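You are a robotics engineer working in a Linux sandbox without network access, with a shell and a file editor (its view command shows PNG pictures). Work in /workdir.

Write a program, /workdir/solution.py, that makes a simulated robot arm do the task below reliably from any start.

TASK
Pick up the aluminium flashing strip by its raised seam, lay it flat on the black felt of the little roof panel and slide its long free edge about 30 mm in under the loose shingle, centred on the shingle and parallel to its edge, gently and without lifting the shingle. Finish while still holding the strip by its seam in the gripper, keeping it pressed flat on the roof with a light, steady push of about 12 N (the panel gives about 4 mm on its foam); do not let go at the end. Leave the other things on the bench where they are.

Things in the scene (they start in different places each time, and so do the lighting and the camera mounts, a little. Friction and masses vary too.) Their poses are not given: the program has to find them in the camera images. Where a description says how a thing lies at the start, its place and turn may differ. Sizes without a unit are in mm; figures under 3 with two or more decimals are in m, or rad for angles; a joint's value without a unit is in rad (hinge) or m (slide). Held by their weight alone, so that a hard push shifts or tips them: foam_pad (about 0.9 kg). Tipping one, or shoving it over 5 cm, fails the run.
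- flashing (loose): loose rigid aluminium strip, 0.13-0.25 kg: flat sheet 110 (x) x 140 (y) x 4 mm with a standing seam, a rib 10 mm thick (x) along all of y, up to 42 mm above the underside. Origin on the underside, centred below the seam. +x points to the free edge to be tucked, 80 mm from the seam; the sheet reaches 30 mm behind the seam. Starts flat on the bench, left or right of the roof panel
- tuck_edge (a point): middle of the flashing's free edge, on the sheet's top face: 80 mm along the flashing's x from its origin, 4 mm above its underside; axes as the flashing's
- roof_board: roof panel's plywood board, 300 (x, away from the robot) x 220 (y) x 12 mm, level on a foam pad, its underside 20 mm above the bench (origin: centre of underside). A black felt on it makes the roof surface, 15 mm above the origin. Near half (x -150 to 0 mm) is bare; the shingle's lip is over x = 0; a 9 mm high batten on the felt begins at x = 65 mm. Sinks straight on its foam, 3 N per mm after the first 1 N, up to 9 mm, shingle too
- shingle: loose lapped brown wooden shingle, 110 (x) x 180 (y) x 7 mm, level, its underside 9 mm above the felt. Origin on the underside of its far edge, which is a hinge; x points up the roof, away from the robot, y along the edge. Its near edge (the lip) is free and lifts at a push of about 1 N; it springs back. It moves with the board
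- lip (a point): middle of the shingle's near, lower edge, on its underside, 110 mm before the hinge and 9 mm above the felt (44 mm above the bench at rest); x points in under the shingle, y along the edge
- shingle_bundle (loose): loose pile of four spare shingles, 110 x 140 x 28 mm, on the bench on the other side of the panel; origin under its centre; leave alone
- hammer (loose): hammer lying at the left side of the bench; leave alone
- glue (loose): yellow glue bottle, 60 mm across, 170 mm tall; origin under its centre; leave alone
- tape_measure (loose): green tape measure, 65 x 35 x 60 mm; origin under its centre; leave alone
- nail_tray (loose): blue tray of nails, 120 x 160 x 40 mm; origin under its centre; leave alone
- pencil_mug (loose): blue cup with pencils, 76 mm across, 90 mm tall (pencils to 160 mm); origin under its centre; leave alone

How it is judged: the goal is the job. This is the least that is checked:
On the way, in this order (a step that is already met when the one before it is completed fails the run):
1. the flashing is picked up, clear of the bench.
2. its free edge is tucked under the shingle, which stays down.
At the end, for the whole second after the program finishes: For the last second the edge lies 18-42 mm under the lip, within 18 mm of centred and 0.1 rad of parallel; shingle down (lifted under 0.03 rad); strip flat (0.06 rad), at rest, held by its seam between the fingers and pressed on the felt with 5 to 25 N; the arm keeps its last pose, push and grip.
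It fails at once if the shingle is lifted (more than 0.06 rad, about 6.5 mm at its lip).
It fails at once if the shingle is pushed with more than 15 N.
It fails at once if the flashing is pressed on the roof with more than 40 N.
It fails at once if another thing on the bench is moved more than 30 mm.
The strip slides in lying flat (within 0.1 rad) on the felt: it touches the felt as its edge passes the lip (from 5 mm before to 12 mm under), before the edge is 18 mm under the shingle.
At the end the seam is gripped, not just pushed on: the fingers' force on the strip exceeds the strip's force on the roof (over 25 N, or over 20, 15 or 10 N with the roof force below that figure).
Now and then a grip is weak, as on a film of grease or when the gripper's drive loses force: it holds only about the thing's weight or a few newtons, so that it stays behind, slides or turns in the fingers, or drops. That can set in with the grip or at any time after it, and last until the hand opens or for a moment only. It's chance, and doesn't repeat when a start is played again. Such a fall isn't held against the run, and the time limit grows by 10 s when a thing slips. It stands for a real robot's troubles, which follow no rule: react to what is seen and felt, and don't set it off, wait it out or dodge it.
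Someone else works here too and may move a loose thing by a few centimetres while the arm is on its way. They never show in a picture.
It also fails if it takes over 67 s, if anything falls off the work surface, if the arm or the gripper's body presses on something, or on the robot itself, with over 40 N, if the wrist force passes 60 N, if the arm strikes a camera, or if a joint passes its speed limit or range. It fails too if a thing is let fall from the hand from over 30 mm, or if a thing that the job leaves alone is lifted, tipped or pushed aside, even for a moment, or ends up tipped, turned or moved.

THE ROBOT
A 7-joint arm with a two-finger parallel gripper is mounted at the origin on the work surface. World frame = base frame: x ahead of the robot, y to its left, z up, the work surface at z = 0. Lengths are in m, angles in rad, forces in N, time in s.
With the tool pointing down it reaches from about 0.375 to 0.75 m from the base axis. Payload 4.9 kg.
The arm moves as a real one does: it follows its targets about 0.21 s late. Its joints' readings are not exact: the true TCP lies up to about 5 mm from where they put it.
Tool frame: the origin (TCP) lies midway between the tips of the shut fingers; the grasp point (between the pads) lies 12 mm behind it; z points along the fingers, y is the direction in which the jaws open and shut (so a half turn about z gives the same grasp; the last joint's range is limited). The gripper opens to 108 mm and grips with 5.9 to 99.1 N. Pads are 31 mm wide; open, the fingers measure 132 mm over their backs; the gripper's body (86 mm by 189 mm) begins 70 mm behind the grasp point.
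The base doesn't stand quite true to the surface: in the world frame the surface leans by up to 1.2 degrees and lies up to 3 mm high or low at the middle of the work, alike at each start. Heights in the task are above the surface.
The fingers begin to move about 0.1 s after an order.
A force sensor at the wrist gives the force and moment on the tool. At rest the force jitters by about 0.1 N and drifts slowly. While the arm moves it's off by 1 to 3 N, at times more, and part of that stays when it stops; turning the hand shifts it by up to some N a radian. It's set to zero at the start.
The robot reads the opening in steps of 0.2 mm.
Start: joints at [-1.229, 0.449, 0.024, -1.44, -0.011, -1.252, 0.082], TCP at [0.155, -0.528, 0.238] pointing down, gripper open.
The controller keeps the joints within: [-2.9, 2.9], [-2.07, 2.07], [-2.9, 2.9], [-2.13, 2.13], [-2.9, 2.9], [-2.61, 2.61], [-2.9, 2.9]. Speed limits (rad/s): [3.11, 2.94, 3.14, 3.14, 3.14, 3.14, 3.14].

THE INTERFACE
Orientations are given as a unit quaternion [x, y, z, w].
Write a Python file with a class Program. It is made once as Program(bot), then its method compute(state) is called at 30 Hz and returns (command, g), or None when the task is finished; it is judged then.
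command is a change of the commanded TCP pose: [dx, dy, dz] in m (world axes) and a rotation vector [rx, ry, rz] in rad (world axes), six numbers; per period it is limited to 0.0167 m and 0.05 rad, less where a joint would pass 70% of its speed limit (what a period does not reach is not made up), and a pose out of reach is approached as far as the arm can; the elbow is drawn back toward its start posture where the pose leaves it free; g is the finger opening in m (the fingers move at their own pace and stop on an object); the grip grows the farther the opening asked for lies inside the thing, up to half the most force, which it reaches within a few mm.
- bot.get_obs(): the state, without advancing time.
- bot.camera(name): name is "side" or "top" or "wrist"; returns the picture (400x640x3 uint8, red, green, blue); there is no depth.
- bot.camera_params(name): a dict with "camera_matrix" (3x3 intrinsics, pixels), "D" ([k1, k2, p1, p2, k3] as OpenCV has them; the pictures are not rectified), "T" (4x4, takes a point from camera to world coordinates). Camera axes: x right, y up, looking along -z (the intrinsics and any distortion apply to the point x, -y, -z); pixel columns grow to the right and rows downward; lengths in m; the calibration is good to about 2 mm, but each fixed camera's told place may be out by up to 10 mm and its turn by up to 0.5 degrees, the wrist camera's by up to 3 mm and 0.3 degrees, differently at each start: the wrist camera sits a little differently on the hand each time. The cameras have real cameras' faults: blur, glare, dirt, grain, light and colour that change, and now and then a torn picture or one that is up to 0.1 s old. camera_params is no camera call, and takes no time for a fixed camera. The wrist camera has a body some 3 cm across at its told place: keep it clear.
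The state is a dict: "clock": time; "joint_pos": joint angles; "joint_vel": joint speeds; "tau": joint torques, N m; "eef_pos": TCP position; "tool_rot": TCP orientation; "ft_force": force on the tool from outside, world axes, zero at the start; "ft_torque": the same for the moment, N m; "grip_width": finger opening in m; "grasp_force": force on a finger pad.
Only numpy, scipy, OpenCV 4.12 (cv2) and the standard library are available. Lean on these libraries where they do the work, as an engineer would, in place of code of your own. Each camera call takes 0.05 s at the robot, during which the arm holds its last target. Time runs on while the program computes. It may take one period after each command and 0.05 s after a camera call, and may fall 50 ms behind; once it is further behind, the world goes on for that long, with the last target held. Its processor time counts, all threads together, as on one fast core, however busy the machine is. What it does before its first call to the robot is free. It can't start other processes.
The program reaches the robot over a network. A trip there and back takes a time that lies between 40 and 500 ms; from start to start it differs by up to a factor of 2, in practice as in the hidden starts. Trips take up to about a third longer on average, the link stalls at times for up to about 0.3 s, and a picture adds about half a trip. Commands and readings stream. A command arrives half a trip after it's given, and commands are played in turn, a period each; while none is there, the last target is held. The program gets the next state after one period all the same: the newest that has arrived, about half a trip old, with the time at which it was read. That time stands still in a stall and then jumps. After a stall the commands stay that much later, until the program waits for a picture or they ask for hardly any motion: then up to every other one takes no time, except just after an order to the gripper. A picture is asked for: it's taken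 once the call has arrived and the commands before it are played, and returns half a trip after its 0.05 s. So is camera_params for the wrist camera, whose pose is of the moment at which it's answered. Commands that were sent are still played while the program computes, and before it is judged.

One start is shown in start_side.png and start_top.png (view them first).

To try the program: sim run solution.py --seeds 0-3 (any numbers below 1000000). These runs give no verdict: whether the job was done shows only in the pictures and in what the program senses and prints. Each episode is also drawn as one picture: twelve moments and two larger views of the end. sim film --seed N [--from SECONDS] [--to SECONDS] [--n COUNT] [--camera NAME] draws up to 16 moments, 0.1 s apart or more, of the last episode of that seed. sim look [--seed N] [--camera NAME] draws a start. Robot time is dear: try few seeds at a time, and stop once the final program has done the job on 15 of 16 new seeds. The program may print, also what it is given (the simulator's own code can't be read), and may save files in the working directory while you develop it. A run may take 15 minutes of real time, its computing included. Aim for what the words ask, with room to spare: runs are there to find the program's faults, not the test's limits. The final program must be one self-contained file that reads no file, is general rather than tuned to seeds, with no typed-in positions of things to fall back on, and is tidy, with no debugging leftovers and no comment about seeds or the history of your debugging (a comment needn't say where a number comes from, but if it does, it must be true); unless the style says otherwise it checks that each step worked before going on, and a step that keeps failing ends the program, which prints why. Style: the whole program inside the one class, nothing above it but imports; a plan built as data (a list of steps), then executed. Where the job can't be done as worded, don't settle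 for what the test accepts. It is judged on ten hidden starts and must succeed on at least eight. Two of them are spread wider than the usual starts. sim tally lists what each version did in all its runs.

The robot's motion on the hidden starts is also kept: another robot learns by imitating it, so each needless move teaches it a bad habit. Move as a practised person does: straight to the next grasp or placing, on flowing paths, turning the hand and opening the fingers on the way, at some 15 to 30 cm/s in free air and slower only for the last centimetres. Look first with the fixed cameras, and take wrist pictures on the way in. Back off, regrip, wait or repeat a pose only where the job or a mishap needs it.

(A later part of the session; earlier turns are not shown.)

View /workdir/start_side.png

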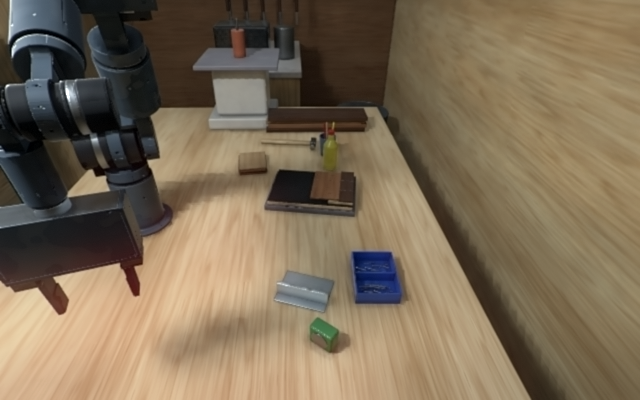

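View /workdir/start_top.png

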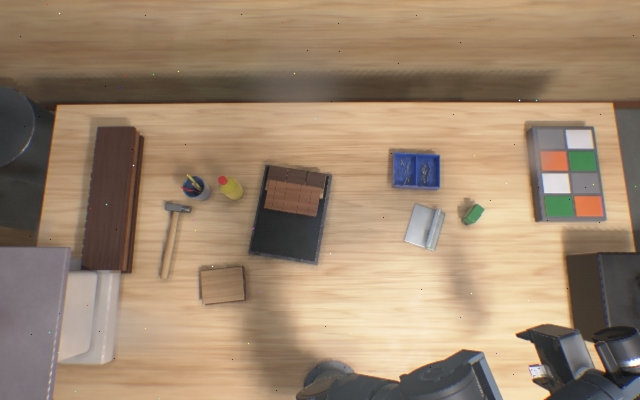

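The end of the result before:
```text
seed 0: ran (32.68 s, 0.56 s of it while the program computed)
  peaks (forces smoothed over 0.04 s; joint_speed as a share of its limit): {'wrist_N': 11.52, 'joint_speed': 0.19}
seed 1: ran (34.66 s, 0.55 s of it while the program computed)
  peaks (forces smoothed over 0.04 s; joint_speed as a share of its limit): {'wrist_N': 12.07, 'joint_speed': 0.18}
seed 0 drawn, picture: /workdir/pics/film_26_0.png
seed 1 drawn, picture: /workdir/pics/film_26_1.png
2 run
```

View /workdir/pics/film_26_0.png

```bash
cd /workdir; cat > t2.py <<'E'
from util import *
L=[pickle.load(open(f,'rb')) for f in sorted(glob.glob('log/e*.pkl'))]
for j,l in enumerate(L):
    mont([cv2.resize(p[1][40:290,160:490],None,fx=2,fy=2,interpolation=cv2.INTER_CUBIC) for p in l['pics']],3,f'w{j}.png')
    print(l['roof'],l['strip'])
    for i,(tag,st,p,q) in enumerate(l['tr']):
        if tag and i%(3 if tag in('close','touch') and j==0 else 9)==0: print(tag,'%.2f'%st['clock'],p*1000,(st['eef_pos']-p)*1000,(R.from_quat(st['tool_rot'])).as_matrix()[:2,2],st['ft_force'].round(1),st['ft_torque'].round(2),'%.1f %.1f'%(st['grip_width']*1000,st['grasp_force']))
E
python3 t2.py | sed 's/\(\.[0-9][0-9][0-9]\)[0-9]/\1/g; s/  */ /g'
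```

View /workdir/w0.png

View /workdir/w1.png

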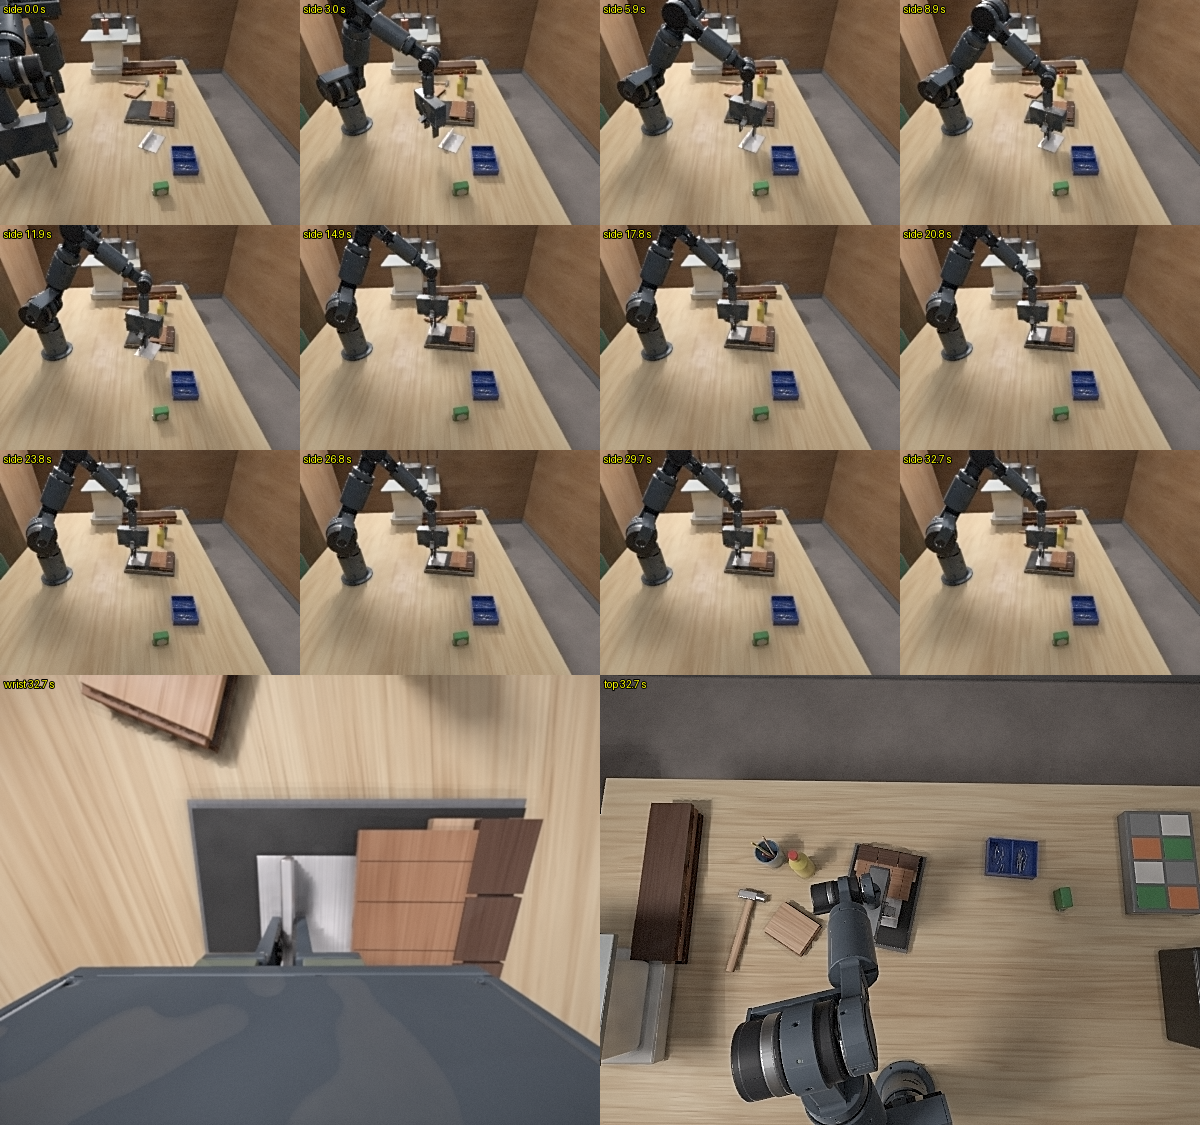

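```text
[ 0.594 0.084 0. 0. 0. -0.188] [ 0.582 -0.184 0. 0. 0. 5.759]
close 7.05 [ 560.349 -171.5 20. ] [-0.698 0.038 0.777] [-0.001 0.000] [-0.8 -1.1 -0.1] [0.01 0.01 0.01] 70.0 0.0
close 7.46 [ 560.349 -171.5 20. ] [-0.012 -0.121 0.221] [0.000 0.000] [-0.7 -0.7 -0. ] [ 0.01 -0. 0.01] 70.0 0.0
close 7.56 [ 560.349 -171.5 20. ] [ 0.015 -0.120 0.194] [0.000 0.000] [-0.4 -0.8 -0.1] [0.01 0. 0.01] 70.0 0.0
close 7.67 [ 560.349 -171.5 20. ] [ 0.026 -0.172 0.186 ] [0.000 0.000] [-0.4 -0.6 -0.5] [0.01 0. 0.01] 60.9 0.0
close 7.76 [ 560.349 -171.5 20. ] [ 0.026 -0.248 0.179] [0.000 0.000] [-0.4 -0.5 -0.3] [ 0.01 -0. -0. ] 49.3 0.0
close 7.86 [ 560.349 -171.5 20. ] [ 0.040 -0.235 0.151] [0.000 0.000] [-0.4 -0.7 -0.2] [ 0.01 -0.01 0. ] 36.1 0.0
close 7.96 [ 560.349 -171.5 20. ] [ 0.084 -0.189 0.135 ] [0.000 0.000] [-0.5 -0.7 -0.1] [0.01 0. 0.01] 22.9 0.0
close 8.06 [ 560.349 -171.5 20. ] [ 0.187 -0.200 0.153] [0.000 0.000] [-2.6 1.1 4.9] [-0.03 -0.25 0.05] 10.0 37.0
close 8.16 [ 560.349 -171.5 20. ] [ 0.514 -0.333 0.581] [ 0.001 -0.000] [-2.3 0.1 5.2] [-0.03 0.03 0.01] 9.9 49.3
close 8.26 [ 560.349 -171.5 20. ] [ 0.530 -0.345 0.619 ] [ 0.001 -0.000] [-1.7 0.1 4.9] [-0.06 0. 0.01] 9.9 49.3
close 8.37 [ 560.349 -171.5 20. ] [ 0.489 -0.332 0.512] [ 0.001 -0.000] [-2. -0.1 5.3] [-0.07 -0.06 0.01] 9.9 49.4
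close 8.46 [ 560.349 -171.5 20. ] [ 0.479 -0.335 0.495 ] [ 0.001 -0.000] [-2. 0.2 5.7] [-0.07 -0.04 0.01] 9.9 49.4
close 8.56 [ 560.349 -171.5 20. ] [ 0.480 -0.340 0.503] [ 0.001 -0.000] [-1.9 0.2 5.8] [-0.07 -0.05 0.01] 9.9 49.4
close 8.66 [ 560.349 -171.5 20. ] [ 0.478 -0.347 0.507] [ 0.001 -0.000] [-2.2 0.1 5.4] [-0.08 -0.05 0.02] 9.9 49.4
close 8.77 [ 560.349 -171.5 20. ] [ 0.477 -0.349 0.506] [ 0.001 -0.000] [-2.1 0.1 5.5] [-0.08 -0.04 0.01] 9.9 49.4
lift 9.37 [ 560.349 -171.5 31.034] [ 0.478 -0.373 -10.498] [ 0.001 -0.000] [-1.6 -0.3 5.2] [-0.14 -0.09 0.01] 9.9 49.4
lift 9.66 [ 560.349 -171.5 63.994] [ -0.825 0.151 -36.341] [-0.002 0.001] [-0.2 -1.6 -1.5] [0.02 0.03 0.01] 9.9 49.3
lift 9.97 [ 560.349 -171.5 94.074] [ 0.156 -0.233 -37.880] [0.000 0.000] [-2. -0.5 -2.6] [0. 0.03 0.01] 9.9 49.3
lift 10.27 [ 560.349 -171.5 100. ] [ 0.421 -0.320 -12.466] [ 0.001 -0. ] [-1.2 -0.9 -1.6] [0.01 0.03 0.02] 9.9 49.3
lift 10.57 [ 560.349 -171.5 100. ] [-0.013 -0.177 -1.166] [0.000 0.000] [-0.8 -1. -1.5] [0.02 0.03 0.02] 9.9 49.3
carry 10.88 [ 559.221 -167.298 99.848] [ 1.036 -4.348 -0.036] [-0.000 0.000] [-0.6 -0.7 -1.3] [0.02 0.03 0.01] 9.9 49.3
carry 11.18 [ 554.843 -150.992 99.259] [ 4.918 -17.808 0.954] [0.000 0.000] [-1.3 -1. -2. ] [-0.01 0.01 0.01] 9.9 49.3
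carry 11.47 [ 547.852 -124.953 98.318] [ 8.051 -29.799 1.269] [0.000 0.000] [-0.4 -1.1 -2.9] [-0. 0.02 0. ] 9.9 49.3
carry 11.78 [538.983 -91.918 97.125] [ 10.556 -38.793 1.602] [0.000 0.000] [-0.5 -1.4 -1.1] [0.01 0.01 0.01] 9.9 49.3
carry 12.07 [528.970 -54.626 95.778] [ 12.437 -45.489 1.843] [0.000 0.000] [-0.1 -1.2 -1.7] [0.01 0.01 0.01] 9.9 49.3
carry 12.38 [518.549 -15.812 94.376] [ 12.893 -46.956 1.888] [0.000 0.000] [-0.8 -0.6 -2.3] [0.01 0.03 0.01] 9.9 49.3
carry 12.67 [508.455 21.784 93.018] [ 12.964 -47.143 1.886] [0.000 0.000] [-1.5 -1.4 -1.8] [0.01 0.02 0.01] 9.9 49.3
carry 12.97 [499.422 55.427 91.803] [ 11.521 -41.898 1.679] [0.000 0.000] [ 0.2 -1.3 -1.1] [0.02 0.01 0.01] 9.9 49.3
carry 13.28 [492.186 82.379 90.829] [ 9.443 -34.364 1.390] [0.000 0.000] [-0.9 -0.5 -2.5] [0.01 0.03 0.01] 9.9 49.3
carry 13.57 [487.482 99.901 90.196] [ 6.444 -23.484 0.981] [0.000 0.000] [-0.4 -1.1 -2. ] [0.03 0.03 0.01] 9.9 49.3
carry 13.87 [486.019 105.349 90. ] [ 2.683 -9.792 0.477] [0.000 0.000] [-1.2 -0.7 -1.2] [0.04 0.04 0.01] 9.9 49.3
carry 14.17 [486.019 105.349 90. ] [ 0.266 -1.376 0.511] [0.000 0.000] [-0.6 -0.4 -1.2] [0.04 0.03 0.01] 9.9 49.3
lower 14.80 [486.019 105.349 86.971] [ 0.139 -0.168 3.156] [0.000 0.000] [-0.6 -1.2 -1.6] [0.01 0.03 0.01] 9.9 49.3
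lower 15.10 [486.019 105.349 70.526] [ 0.839 0.006 17.225] [0.001 0.000] [-0.3 -0.3 -0.6] [0.02 0. 0.01] 9.9 49.3
lower 15.41 [486.019 105.349 66. ] [-0.073 -0.175 6.434] [-0.000 0.000] [-0.5 -1.3 -1.2] [0.02 0.03 0.01] 9.9 49.3
lower 15.70 [486.019 105.349 66. ] [ 0.014 -0.18 0.713] [0. 0.000] [-0.3 -0.8 -1.4] [0.02 0.01 0.01] 9.9 49.3
touch 15.80 [486.019 105.349 65.833] [-0.073 -0.205 0.641] [0.000 0.000] [-0.3 -0.7 -1.7] [0.02 0.02 0.01] 9.9 49.3
touch 15.91 [486.019 105.349 65.333] [-0.353 -0.294 0.881] [-0.000 0.000] [-0.5 -0.3 -1.7] [0.02 0.03 0.02] 9.9 49.3
touch 16.00 [486.019 105.349 64.833] [-0.493 -0.339 1.221 ] [-0.000 0.000] [-0.4 -0.7 -1.5] [0.03 0.04 0.01] 9.9 49.3
touch 16.11 [486.019 105.349 64.333] [-0.222 -0.261 1.563] [-0.000 0.000] [-0.5 -0.8 -1.7] [ 0.03 0.02 -0. ] 9.9 49.3
touch 16.20 [486.019 105.349 63.833] [-0.124 -0.222 1.733] [-0. 0.000] [-0.4 -0.9 -1.7] [0.02 0.02 0.01] 9.9 49.3
touch 16.30 [486.019 105.349 63.333] [-0.089 -0.213 1.770] [-0. 0.000] [-0.4 -1.1 -1.6] [0.03 0.03 0.01] 9.9 49.3
touch 16.40 [486.019 105.349 62.833] [-0.052 -0.200 1.791] [-0. 0.000] [-1. -1.1 -1.5] [0.02 0.03 0.01] 9.9 49.3
touch 16.50 [486.019 105.349 62.333] [-0.028 -0.197 1.807] [0. 0.000] [-0.4 -0.7 -1.7] [0.01 0.03 0. ] 9.9 49.3
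touch 16.60 [486.019 105.349 61.833] [-0.022 -0.204 1.859 ] [0. 0.000] [-0.5 -0.9 -1.4] [0.02 0.03 0.01] 9.9 49.3
touch 16.70 [486.019 105.349 61.333] [-0.006 -0.174 2.015] [0. 0.000] [-0.6 -0.7 -1.6] [0.02 0.02 0.01] 9.9 49.3
touch 16.80 [486.019 105.349 60.833] [ 0.028 -0.168 2.135] [0.000 0.000] [-0.3 -0.7 -1.4] [0.02 0.03 0.01] 9.9 49.3
touch 16.90 [486.019 105.349 60.333] [ 0.024 -0.186 2.165] [0.000 0.000] [-0.1 -0.7 -1.5] [0.02 0.02 0.01] 9.9 49.3
touch 17.00 [486.019 105.349 59.833] [ 0.019 -0.183 2.169] [0.000 0.000] [-0.5 -1.1 -1.5] [0.01 0.02 0. ] 9.9 49.3
touch 17.10 [486.019 105.349 59.333] [ 0.017 -0.181 2.170] [0.000 0.000] [-0.2 -0.7 -1.2] [0.02 0.02 0.01] 9.9 49.3
touch 17.21 [486.019 105.349 58.833] [ 0.019 -0.177 2.130] [0.000 0.000] [-0.3 -0.9 -1.7] [0.02 0.03 0.01] 9.9 49.3
touch 17.30 [486.019 105.349 58.333] [ 0.024 -0.177 2.176] [0.000 0.000] [-0.8 -1.1 -1.5] [0.02 0.02 0.01] 9.9 49.3
touch 17.40 [486.019 105.349 57.833] [ 0.041 -0.172 2.186] [0.000 0.000] [-0.8 -1.2 -1.4] [0.01 0.02 0.01] 9.9 49.3
touch 17.50 [486.019 105.349 57.333] [ 0.062 -0.165 2.194] [0.000 0.000] [-0.8 -1.3 -1.6] [0. 0.02 0.02] 9.9 49.3
touch 17.61 [486.019 105.349 56.833] [ 0.090 -0.157 2.168] [0.000 0.000] [-0.9 -0.7 -1.8] [-0. 0.04 0.02] 9.9 49.3
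touch 17.70 [486.019 105.349 56.333] [ 0.118 -0.150 2.219] [0.000 0.000] [-0.8 -1. -1.8] [0.02 0.03 0.01] 9.9 49.3
touch 17.80 [486.019 105.349 55.833] [ 0.155 -0.137 2.235] [0.000 0.000] [-0.7 -0.5 -1.5] [0.01 0.03 0.01] 9.9 49.3
touch 17.90 [486.019 105.349 55.333] [ 0.197 -0.128 2.252] [0.000 0.000] [-0.7 -0.6 -1.6] [0.02 0.03 0.01] 9.9 49.3
touch 18.00 [486.019 105.349 54.833] [ 0.239 -0.111 2.27 ] [0.000 0.000] [-0.5 -0.6 -1.3] [0.02 0.03 0.02] 9.9 49.3
touch 18.11 [486.019 105.349 54.333] [ 0.295 -0.094 2.251] [0.000 0.000] [-0.4 -0.7 -1.5] [0.02 0.03 0.01] 9.9 49.3
touch 18.21 [486.019 105.349 53.833] [ 0.350 -0.079 2.273] [0.000 0.000] [-0.9 -0.9 -1.7] [0.01 0.03 0.01] 9.9 49.3
touch 18.31 [486.019 105.349 53.333] [ 0.347 -0.079 2.269] [0.000 0.000] [-0.5 -1.3 -1.2] [0.01 0.03 0.01] 9.9 49.3
touch 18.40 [486.019 105.349 52.833] [ 0.207 -0.119 2.259] [0.000 0.000] [-0.3 -1. -1.5] [-0. 0.03 0.02] 9.9 49.3
touch 18.50 [486.019 105.349 52.333] [ 0.128 -0.146 2.223] [0.000 0.000] [-0.6 -1.3 -1.3] [0.02 0.04 0.01] 9.9 49.3
touch 18.59 [486.019 105.349 51.833] [ 0.091 -0.156 2.248] [0.000 0.000] [-0.6 -0.9 -1. ] [0. 0.03 0.01] 9.9 49.3
touch 18.71 [486.019 105.349 51.333] [ 0.059 -0.168 2.154] [0.000 0.000] [-0.5 -0.7 -1.3] [0.02 0.03 0.01] 9.9 49.3
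touch 18.80 [486.019 105.349 50.833] [ 0.045 -0.170 2.189] [0.000 0.000] [-0.6 -0.7 -1.8] [0.02 0.03 0.02] 9.9 49.3
touch 18.90 [486.019 105.349 50.333] [-0.005 -0.151 2.255] [0. 0.000] [-1.5 -0.7 0.9] [-0.02 0.12 0. ] 9.9 49.3
touch 19.00 [486.019 105.349 49.833] [-0.030 -0.150 2.330] [0. 0.000] [-2.3 -1.1 2.2] [0. 0.17 0.01] 9.9 49.3
hold 19.30 [486.019 105.349 49.833] [-0.146 -0.141 0.825] [-0.000 0.000] [-4.3 0. 5.5] [0.07 0.38 0. ] 9.9 49.3
hold 19.60 [486.019 105.349 49.833] [-0.210 -0.138 0.291] [-0.000 0.000] [-3.6 0.4 6.4] [ 0.11 0.25 -0. ] 9.9 49.4
roll 20.20 [486.019 105.349 49.833] [-0.256 -0.140 0.154] [0.000 0.000] [-2.5 0.5 6.7] [ 0.15 0.02 -0.01] 9.9 49.4
roll 20.50 [486.019 105.349 49.833] [-0.235 -0.143 0.060] [0.000 0.002] [-3.7 0.7 7. ] [ 0.05 0.32 -0.06] 9.9 49.4
roll 20.81 [486.019 105.349 49.833] [-0.242 -0.209 -0.284] [0.001 0.012] [-4. 1.1 8.8] [-0.3 0.31 -0.13] 9.9 49.4
roll 21.11 [486.019 105.349 49.833] [-0.251 -0.432 -0.161] [0.003 0.023] [-3.9 0.6 10.5] [-0.48 0.4 -0.14] 9.9 49.4
roll 21.39 [486.019 105.349 49.833] [-0.262 -0.476 -0.118 ] [0.004 0.027] [-4.1 -0.4 11. ] [-0.79 0.39 -0.16] 9.9 49.4
roll 21.71 [486.019 105.349 49.833] [-0.196 -0.423 0.261] [0.005 0.024] [-3.4 -0.6 9. ] [-0.76 0.27 -0.1 ] 9.9 49.4
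roll 21.99 [486.019 105.349 49.833] [-0.169 -0.245 0.184] [0.003 0.015] [-2.9 -0.3 8.1] [-0.56 0.17 -0.09] 9.9 49.4
roll 22.30 [486.019 105.349 49.833] [-0.216 -0.102 0.078] [0.000 0.003 ] [-3.1 -0.2 6.7] [-0.28 0.1 -0. ] 9.9 49.4
roll 22.60 [486.019 105.349 49.833] [-0.218 -0.090 0.079] [-0.001 -0.009] [-3.8 -1.2 7.4] [0.3 0.1 0.11] 9.9 49.4
roll 22.91 [486.019 105.349 49.833] [-0.157 0.079 0.168] [-0.003 -0.020] [-4.1 -0.6 8.9] [0.51 0.16 0.14] 9.9 49.4
roll 23.20 [486.019 105.349 49.833] [-0.134 0.194 0.222] [-0.004 -0.026] [-4.4 -0.8 9.6] [0.61 0.2 0.15] 9.9 49.4
roll 23.51 [486.019 105.349 49.833] [-0.003 0.048 0.166] [-0.004 -0.026] [-4.6 0.3 9.8] [0.84 0.28 0.2 ] 9.9 49.4
roll 23.80 [486.019 105.349 49.833] [-0.056 -0.142 -0.185] [-0.003 -0.016] [-4.1 -0.6 8.9] [0.64 0.2 0.18] 9.9 49.4
pitch 24.06 [486.019 105.349 49.833] [-0.130 -0.267 -0.250] [-0.001 -0.007] [-4.1 -0.3 7.2] [0.51 0.18 0.13] 9.9 49.4
pitch 24.40 [486.019 105.349 49.833] [-0.143 -0.237 -0.267] [-0.000 -0.001] [-3.7 0.1 7.4] [0.22 0.18 0.06] 9.9 49.4
pitch 24.70 [486.019 105.349 49.833] [-0.106 -0.240 0.006] [-0.002 0.000] [-3.4 0.2 6.9] [0.1 0.05 0.03] 9.9 49.4
pitch 25.00 [486.019 105.349 49.833] [ 0.007 -0.291 0.325] [-0.012 0.002] [-3.7 -0. 8. ] [0.05 0.06 0.03] 9.9 49.5
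pitch 25.30 [486.019 105.349 49.833] [ 0.102 -0.345 0.387] [-0.023 0.004] [-3.7 -0.1 9.3] [0.04 0.05 0.02] 10.0 49.6
pitch 25.60 [486.019 105.349 49.833] [ 0.131 -0.357 0.401 ] [-0.026 0.005] [-3.9 -0.2 9.7] [0.03 0.05 0.03] 10.0 49.7
pitch 25.90 [486.019 105.349 49.833] [-0.006 -0.283 -0.235] [-0.023 0.004] [-4. -1.2 10.3] [-0.32 0.02 0.07] 10.0 49.8
pitch 26.20 [486.019 105.349 49.833] [-0.075 -0.243 -0.292 ] [-0.012 0.002] [-4.1 -1.6 8.8] [-0.26 0.06 0.08] 10.0 49.6
pitch 26.50 [486.019 105.349 49.833] [-0.158 -0.207 -0.387] [-0.000 0.000] [-3.7 -1.3 8.1] [-0.21 0.12 0.1 ] 9.9 49.4
pitch 26.79 [486.019 105.349 49.833] [-0.039 -0.191 -0.357] [ 0.012 -0.001] [-2.2 -1.4 7.4] [-0.13 0.3 0.16] 9.9 49.3
pitch 26.92 [486.019 105.349 49.833] [-0.023 -0.189 -0.345 ] [ 0.016 -0.002] [-1.3 -1.3 7.7] [-0.1 0.47 0.16] 9.9 49.4
pitch 27.41 [486.019 105.349 49.833] [-0.197 -0.122 -0.327] [ 0.027 -0.004] [-1.7 -1.1 8.9] [-0.01 0.63 0.14] 9.9 49.4
pitch 27.71 [486.019 105.349 49.833] [-0.182 -0.147 0.105] [ 0.025 -0.004] [-1.9 0.5 7.3] [0.29 0.58 0.06] 9.9 49.4
pitch 28.00 [486.019 105.349 49.833] [-0.018 -0.203 0.220] [ 0.015 -0.002] [-1.6 0.3 6.3] [0.25 0.45 0.07] 9.9 49.4
slide 28.30 [489.302 104.724 49.833] [-3.398 0.401 0.149] [ 0.004 -0.000] [-3.3 0.7 6.3] [0.18 0.19 0.05] 9.9 49.3
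slide 28.42 [497.690 103.127 49.833] [-11.783 1.990 0.142] [ 0.002 -0.000] [-4. 0.8 6.9] [0.21 0.25 0.05] 9.9 49.4
slide 28.91 [508.995 100.975 49.833] [-19.326 3.392 -0.046] [-0.002 0.000] [-7. 0.5 7.9] [ 0.14 0.89 -0.01] 9.9 49.4
slide 29.20 [521.031 98.684 49.833] [-23.429 4.244 -0.007] [-0.002 0.000] [-6.8 -0.2 8.1] [0.13 0.88 0. ] 9.9 49.4
slide 29.50 [531.607 96.671 49.833] [-22.744 4.128 -0.026] [-0.002 0.000] [-7.3 1.3 8.5] [ 0.13 0.91 -0.01] 9.9 49.4
slide 29.80 [538.536 95.352 49.833] [-17.872 3.220 -0.042] [-0.002 0.000] [-7.3 1. 8.6] [ 0.14 0.92 -0.02] 9.9 49.4
end 30.10 [540.049 95.064 49.833] [-9.272 1.587 -0.056] [-0.002 0.000] [-7.4 0.2 9.2] [ 0.12 0.95 -0.01] 9.9 49.4
end 30.40 [540.049 95.064 49.833] [-3.034 0.391 -0.076] [-0.002 0.000] [-6.9 0.7 8.9] [ 0.12 0.94 -0.02] 9.9 49.4
end 30.70 [540.049 95.064 49.833] [-1.657 0.110 -0.036] [-0.002 0.000] [-7.3 0.6 8.9] [ 0.11 0.97 -0.03] 9.9 49.4
end 31.00 [540.049 95.064 49.833] [-1.540 0.091 -0.071] [-0.002 0.000] [-7.4 0.3 9.2] [ 0.09 0.97 -0.03] 9.9 49.4
[ 0.582 -0.007 0. 0. 0. 0.178] [ 0.471 -0.421 0. 0. 0. 0.698]
close 8.54 [ 451.848 -437.069 20. ] [-0.189 0.001 0.039] [-0.000 -0. ] [0.2 0.3 0.2] [-0. -0.01 0. ] 70.0 0.0
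close 8.84 [ 451.848 -437.069 20. ] [-0.037 -0.154 0.113] [ 0.000 -0.000] [0.2 0.2 0.4] [ 0.01 -0.02 -0. ] 44.8 0.0
close 9.13 [ 451.848 -437.069 20. ] [-0.014 -0.288 0.151] [ 0.000 -0.000] [0.9 0.1 0.6] [-0.02 0.01 0. ] 9.9 49.5
close 9.44 [ 451.848 -437.069 20. ] [ 0.013 -0.295 0.155] [ 0.000 -0.000] [-0.8 0.1 1.1] [-0.02 0.29 0.01] 9.9 49.5
close 9.74 [ 451.848 -437.069 20. ] [ 0.014 -0.292 0.154 ] [ 0.000 -0.000] [-0.5 -0.3 1.3] [-0.11 0.28 0. ] 9.9 49.5
lift 10.54 [ 451.848 -437.069 31.034] [ 0.097 -0.216 -10.869] [ 0.000 -0.000] [-0.1 -0.8 0.8] [-0.19 0.15 0.01] 9.9 49.5
lift 10.85 [ 451.848 -437.069 63.994] [ -0.576 0.731 -40.281] [-0.002 0.002] [-0.3 1. -2.1] [0.01 0.03 0.01] 9.9 49.5
lift 11.13 [ 451.848 -437.069 94.074] [ -0.037 -0.279 -45.366] [-0.000 -0.000] [ 0.1 0.4 -2.2] [0.01 0.04 0. ] 9.9 49.5
lift 11.45 [ 451.848 -437.069 100. ] [ 0.400 -0.340 -16.774] [ 0.000 -0.001] [ 0.5 -0.2 -1.9] [0.01 0.04 0.01] 9.9 49.5
lift 11.75 [ 451.848 -437.069 100. ] [ 0.084 -0.257 -1.594] [ 0.000 -0.000] [ 0.4 0.4 -1.8] [0.01 0.04 0.01] 9.9 49.5
carry 12.04 [ 452.194 -430.844 99.848] [-0.329 -6.242 -0.222] [0.000 0.000] [ 0.6 -0.1 -2. ] [0. 0.04 0.01] 9.9 49.5
carry 12.35 [ 453.538 -406.683 99.259] [ -1.611 -28.462 0.941 ] [ 0.000 -0.000] [ 0.6 -0.5 -2.1] [-0.03 0.04 0. ] 9.9 49.5
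carry 12.65 [ 455.682 -368.100 98.318] [ -2.639 -49.378 1.370] [ 0.000 -0.000] [ 0.4 0. -1.2] [-0.03 0.03 0.01] 9.9 49.5
carry 12.95 [ 458.403 -319.151 97.125] [ -3.289 -65.362 1.838] [ 0.000 -0.000] [ 0.6 0.3 -0.8] [-0.01 0.04 0.01] 9.9 49.5
carry 13.25 [ 461.475 -263.894 95.778] [ -3.694 -75.788 2.186] [ 0.000 -0.000] [ 1.3 1.1 -1.4] [-0. 0.04 0.02] 9.9 49.5
carry 13.55 [ 464.672 -206.382 94.376] [ -3.84 -80.465 2.388] [ 0.000 -0.000] [-0. 0.4 -1.3] [0.02 0.03 0. ] 9.9 49.5
carry 13.85 [ 467.768 -150.674 93.018] [ -3.754 -79.384 2.416] [ 0.000 -0.000] [ 0.8 0.5 -3.4] [0.03 0.03 0. ] 9.9 49.5
carry 14.15 [ 470.539 -100.824 91.803] [ -3.435 -72.56 2.276] [ 0.000 -0.000] [ 1.3 0.1 -1.5] [0.04 0.02 0. ] 9.9 49.5
carry 14.45 [472.759 -60.889 90.829] [ -2.880 -59.978 1.969 ] [ 0.000 -0.000] [-1. 1.3 -2.3] [0.04 0.02 0.01] 9.9 49.5
carry 14.75 [474.203 -34.925 90.196] [ -2.064 -41.627 1.502] [ 0.000 -0.000] [ 0.5 0. -2.6] [0.07 0.02 0. ] 9.9 49.5
carry 15.05 [474.651 -26.853 90. ] [ -0.929 -17.642 0.888] [ 0.000 -0.000] [-0.2 0.8 -1.9] [ 0.08 0.03 -0. ] 9.9 49.5
carry 15.35 [474.651 -26.853 90. ] [-0.019 -2.775 0.613] [ 0.000 -0.000] [ 0.5 0.1 -1.8] [0.07 0.02 0. ] 9.9 49.5
lower 16.18 [474.651 -26.853 86.971] [-0.049 -0.168 3.017] [-0.000 -0.000] [-0.2 0.2 -2. ] [0.04 0.02 0. ] 9.9 49.5
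lower 16.48 [474.651 -26.853 70.526] [ 0.402 -0.151 19.044] [ 0.001 -0.000] [-0.4 -0.3 -1.6] [0.05 0.02 0.01] 9.9 49.5
lower 16.78 [474.651 -26.853 66. ] [ 0.088 -0.458 10.846] [ 0.000 -0.001] [-0.1 0. -2.2] [0.03 0.02 0.01] 9.9 49.5
lower 17.07 [474.651 -26.853 66. ] [-0.148 -0.281 1.119] [-0.000 -0.000] [ 0.1 -0.2 -2.4] [0.04 0.02 0. ] 9.9 49.5
touch 17.38 [474.651 -26.853 64.833] [0.107 0.024 1.540] [0.000 0.000] [ 0.1 0.5 -2.2] [0.04 0.02 0. ] 9.9 49.5
touch 17.68 [474.651 -26.853 63.333] [ 0.049 -0.094 2.223] [ 0.000 -0.000] [-0.3 0.1 -1.9] [0.05 0.02 0. ] 9.9 49.5
touch 17.98 [474.651 -26.853 61.833] [ 0.014 -0.162 2.247] [ 0. -0.000] [-0. 0.2 -1.8] [0.04 0.02 0. ] 9.9 49.5
touch 18.27 [474.651 -26.853 60.333] [ 0.022 -0.173 2.263] [ 0. -0.000] [ 0.4 -0.1 -1.8] [0.03 0.02 0. ] 9.9 49.5
touch 18.57 [474.651 -26.853 58.833] [ 0.022 -0.177 2.265] [ 0. -0.000] [ 0. 0.2 -2. ] [0.04 0.02 0. ] 9.9 49.5
touch 18.88 [474.651 -26.853 57.333] [ 0.021 -0.182 2.223] [ 0. -0.000] [ 0.2 -0.1 -1.8] [0.04 0.02 0. ] 9.9 49.5
touch 19.18 [474.651 -26.853 55.833] [ 0.022 -0.180 2.267] [ 0. -0.000] [-0.1 -0.2 -1.7] [0.04 0.01 0.01] 9.9 49.5
touch 19.48 [474.651 -26.853 54.333] [ 0.017 -0.179 2.265] [ 0. -0.000] [ 0.3 0.1 -2. ] [0.04 0.03 0.01] 9.9 49.5
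touch 19.78 [474.651 -26.853 52.833] [ 0.020 -0.179 2.224] [ 0. -0.000] [ 0. -0.4 -1.8] [0.04 0.03 0.01] 9.9 49.5
touch 20.07 [474.651 -26.853 51.333] [ 0.020 -0.180 2.307] [ 0. -0.000] [-0.5 -0.2 -1.8] [ 0.04 0.01 -0. ] 9.9 49.5
touch 20.38 [474.651 -26.853 49.833] [-0.005 -0.224 2.291] [-0. -0.000] [-0.3 -0. 0.7] [0.16 0.04 0.04] 9.9 49.5
hold 20.68 [474.651 -26.853 49.166] [-0.034 -0.284 1.590] [-0. -0.000] [-2.1 -0.8 4.2] [0.21 0.19 0.08] 9.9 49.5
hold 20.97 [474.651 -26.853 49.166] [-0.073 -0.323 0.480] [-0.000 -0.000] [-2.9 -0.8 6.3] [0.29 0.26 0.11] 9.9 49.6
roll 21.78 [474.651 -26.853 49.166] [-0.074 -0.331 0.305] [-0.000 -0.000] [-3.2 -0.9 6.6] [0.31 0.26 0.12] 9.9 49.6
roll 22.08 [474.651 -26.853 49.166] [-0.073 -0.335 0.296] [-0.000 -0.000] [-3.3 -0.7 6.8] [0.33 0.28 0.13] 9.9 49.6
roll 22.39 [474.651 -26.853 49.166] [-0.112 -0.469 -0.142] [-0.000 0.003] [-2.1 0.2 7.5] [ 0.47 -0.04 0.06] 9.9 49.7
roll 22.69 [474.651 -26.853 49.166] [-0.234 -0.527 -0.562 ] [-0.003 0.015] [-2.6 1.3 8.5] [-0.18 -0.12 -0.06] 9.9 49.7
roll 22.98 [474.651 -26.853 49.166] [-0.290 -0.664 -0.552 ] [-0.005 0.024] [-3. 1.7 9.4] [-0.33 -0.1 -0.09] 9.9 49.7
roll 23.29 [474.651 -26.853 49.166] [-0.291 -0.639 -0.540] [-0.005 0.026] [-2.5 1.1 9.3] [-0.51 -0.2 -0.11] 9.9 49.7
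roll 23.59 [474.651 -26.853 49.166] [-0.113 -0.389 -0.233] [-0.004 0.021] [-3.7 0.8 7.7] [-0.49 0.13 -0.17] 9.9 49.6
roll 23.89 [474.651 -26.853 49.166] [-0.122 -0.391 0.038] [-0.002 0.011 ] [-3.1 -0.7 6.4] [-0.1 0.24 -0.04] 9.9 49.6
roll 24.19 [474.651 -26.853 49.166] [-0.018 -0.305 0.252] [ 0.000 -0.001] [-3.4 -0.8 7.1] [0.33 0.3 0.12] 9.9 49.6
roll 24.49 [474.651 -26.853 49.166] [-0.011 -0.095 0.293] [ 0.002 -0.014 ] [-3.3 0.2 7.9] [0.58 0.35 0.16] 9.9 49.6
roll 24.79 [474.651 -26.853 49.166] [-0.018 0.086 0.328 ] [ 0.004 -0.023] [-3.8 0.7 9.1] [0.78 0.4 0.2 ] 9.9 49.7
roll 25.09 [474.651 -26.853 49.166] [-0.024 0.180 0.346] [ 0.004 -0.028] [-3.6 0.5 9.7] [0.84 0.42 0.21] 9.9 49.7
roll 25.39 [474.651 -26.853 49.166] [0.018 0.004 0.006 ] [ 0.004 -0.025] [-3.3 2. 9.8] [1.14 0.13 0.18] 9.9 49.7
roll 25.69 [474.651 -26.853 49.166] [-0.024 -0.213 -0.476] [ 0.002 -0.014] [-1.7 1.4 9.3] [ 0.97 -0.08 0.15] 9.9 49.7
pitch 25.99 [474.651 -26.853 49.166] [-0.020 -0.403 -0.515] [ 0.000 -0.004] [-1.7 0.8 8.6] [ 0.82 -0.12 0.13] 9.9 49.7
pitch 26.28 [474.651 -26.853 49.166] [ 0.031 -0.400 -0.099] [-0.001 -0.001] [-1.8 0. 7.3] [ 0.57 -0.07 0.11] 9.9 49.7
pitch 26.59 [474.651 -26.853 49.166] [ 0.107 -0.353 0.238] [-0.011 -0.002] [-2.4 0.2 8. ] [ 0.58 -0.06 0.11] 9.9 49.7
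pitch 26.88 [474.651 -26.853 49.166] [ 0.228 -0.392 0.280] [-0.022 -0.004] [-2.4 0.5 9.5] [ 0.79 -0.09 0.15] 9.9 49.8
pitch 27.19 [474.651 -26.853 49.166] [ 0.276 -0.376 0.307] [-0.027 -0.005] [-2.6 0.2 10.3] [ 0.7 -0.08 0.13] 9.9 49.9
pitch 27.48 [474.651 -26.853 49.166] [ 0.229 -0.406 -0.113] [-0.025 -0.005] [-2.9 0.1 10.6] [ 0.67 -0.05 0.14] 9.9 49.9
pitch 27.78 [474.651 -26.853 49.166] [ 0.196 -0.452 -0.174] [-0.015 -0.004] [-3. 0.1 9.7] [0.63 0.01 0.13] 9.9 49.8
pitch 28.09 [474.651 -26.853 49.166] [ 0.061 -0.397 -0.296] [-0.003 -0.001] [-2.6 -1.1 8.4] [0.31 0.08 0.08] 9.9 49.7
pitch 28.35 [474.651 -26.853 49.166] [-0.054 -0.346 -0.400] [0.007 0.000] [-2.1 -1.9 7.4] [ 0.09 0.2 -0. ] 9.9 49.6
pitch 28.69 [474.651 -26.853 49.166] [-0.022 -0.284 -0.390] [0.019 0.002] [-0.9 -1.9 7.3] [0.01 0.52 0.06] 9.9 49.6
pitch 28.99 [474.651 -26.853 49.166] [-0.109 -0.289 -0.383] [0.026 0.003] [-0.9 -1.6 7.6] [-0. 0.61 0.08] 9.9 49.6
pitch 29.28 [474.651 -26.853 49.166] [-0.164 -0.334 -0.282] [0.026 0.003] [-0.4 -0.3 6.9] [0.23 0.48 0.05] 9.9 49.6
pitch 29.58 [474.651 -26.853 49.166] [-0.095 -0.346 0.007] [0.017 0.003] [-0.5 -1.2 6.1] [0.12 0.42 0.08] 9.9 49.6
slide 29.89 [475.716 -26.661 49.166] [-1.158 -0.528 -0.037] [0.005 0.001 ] [-2. -1. 6.6] [0.33 0.12 0.1 ] 9.9 49.6
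slide 30.19 [482.117 -25.506 49.166] [-7.457 -1.721 0.007] [0.000 0. ] [-3.7 -0.3 7. ] [0.47 0.32 0.17] 9.9 49.6
slide 30.49 [492.414 -23.648 49.166] [-14.808 -3.421 -0.05 ] [-0.002 -0.000] [-5.5 -1.5 7.4] [0.14 0.89 0.22] 9.9 49.6
slide 30.79 [504.416 -21.482 49.166] [-17.954 -3.844 -0.021 ] [-0.002 -0.001] [-6.4 -2.8 8.9] [0.03 0.88 0.19] 9.9 49.6
slide 31.08 [515.932 -19.403 49.166] [-18.436 -3.895 -0.043] [-0.002 -0.001] [-5.7 -2. 7.9] [0.06 0.89 0.19] 9.9 49.6
slide 31.38 [524.768 -17.809 49.166] [-15.433 -3.391 -0.055] [-0.002 -0.001] [-6.3 -2.4 8.9] [0.05 0.91 0.21] 9.9 49.6
slide 31.68 [528.732 -17.093 49.166] [-9.257 -2.306 -0.072 ] [-0.002 -0.001] [-6.4 -2.3 8.2] [0.06 0.92 0.19] 9.9 49.6
end 31.99 [528.777 -17.085 49.166] [-2.953 -1.188 -0.093] [-0.002 -0.001] [-6.5 -2.3 8.8] [0.06 0.93 0.2 ] 9.9 49.7
end 32.29 [528.777 -17.085 49.166] [-1.627 -0.949 -0.046] [-0.002 -0.001] [-6.4 -2.4 9. ] [0.06 0.94 0.2 ] 9.9 49.7
end 32.58 [528.777 -17.085 49.166] [-1.565 -0.955 -0.096] [-0.002 -0.001] [-7.1 -2.2 9.3] [0.05 1.02 0.21] 9.9 49.7
```

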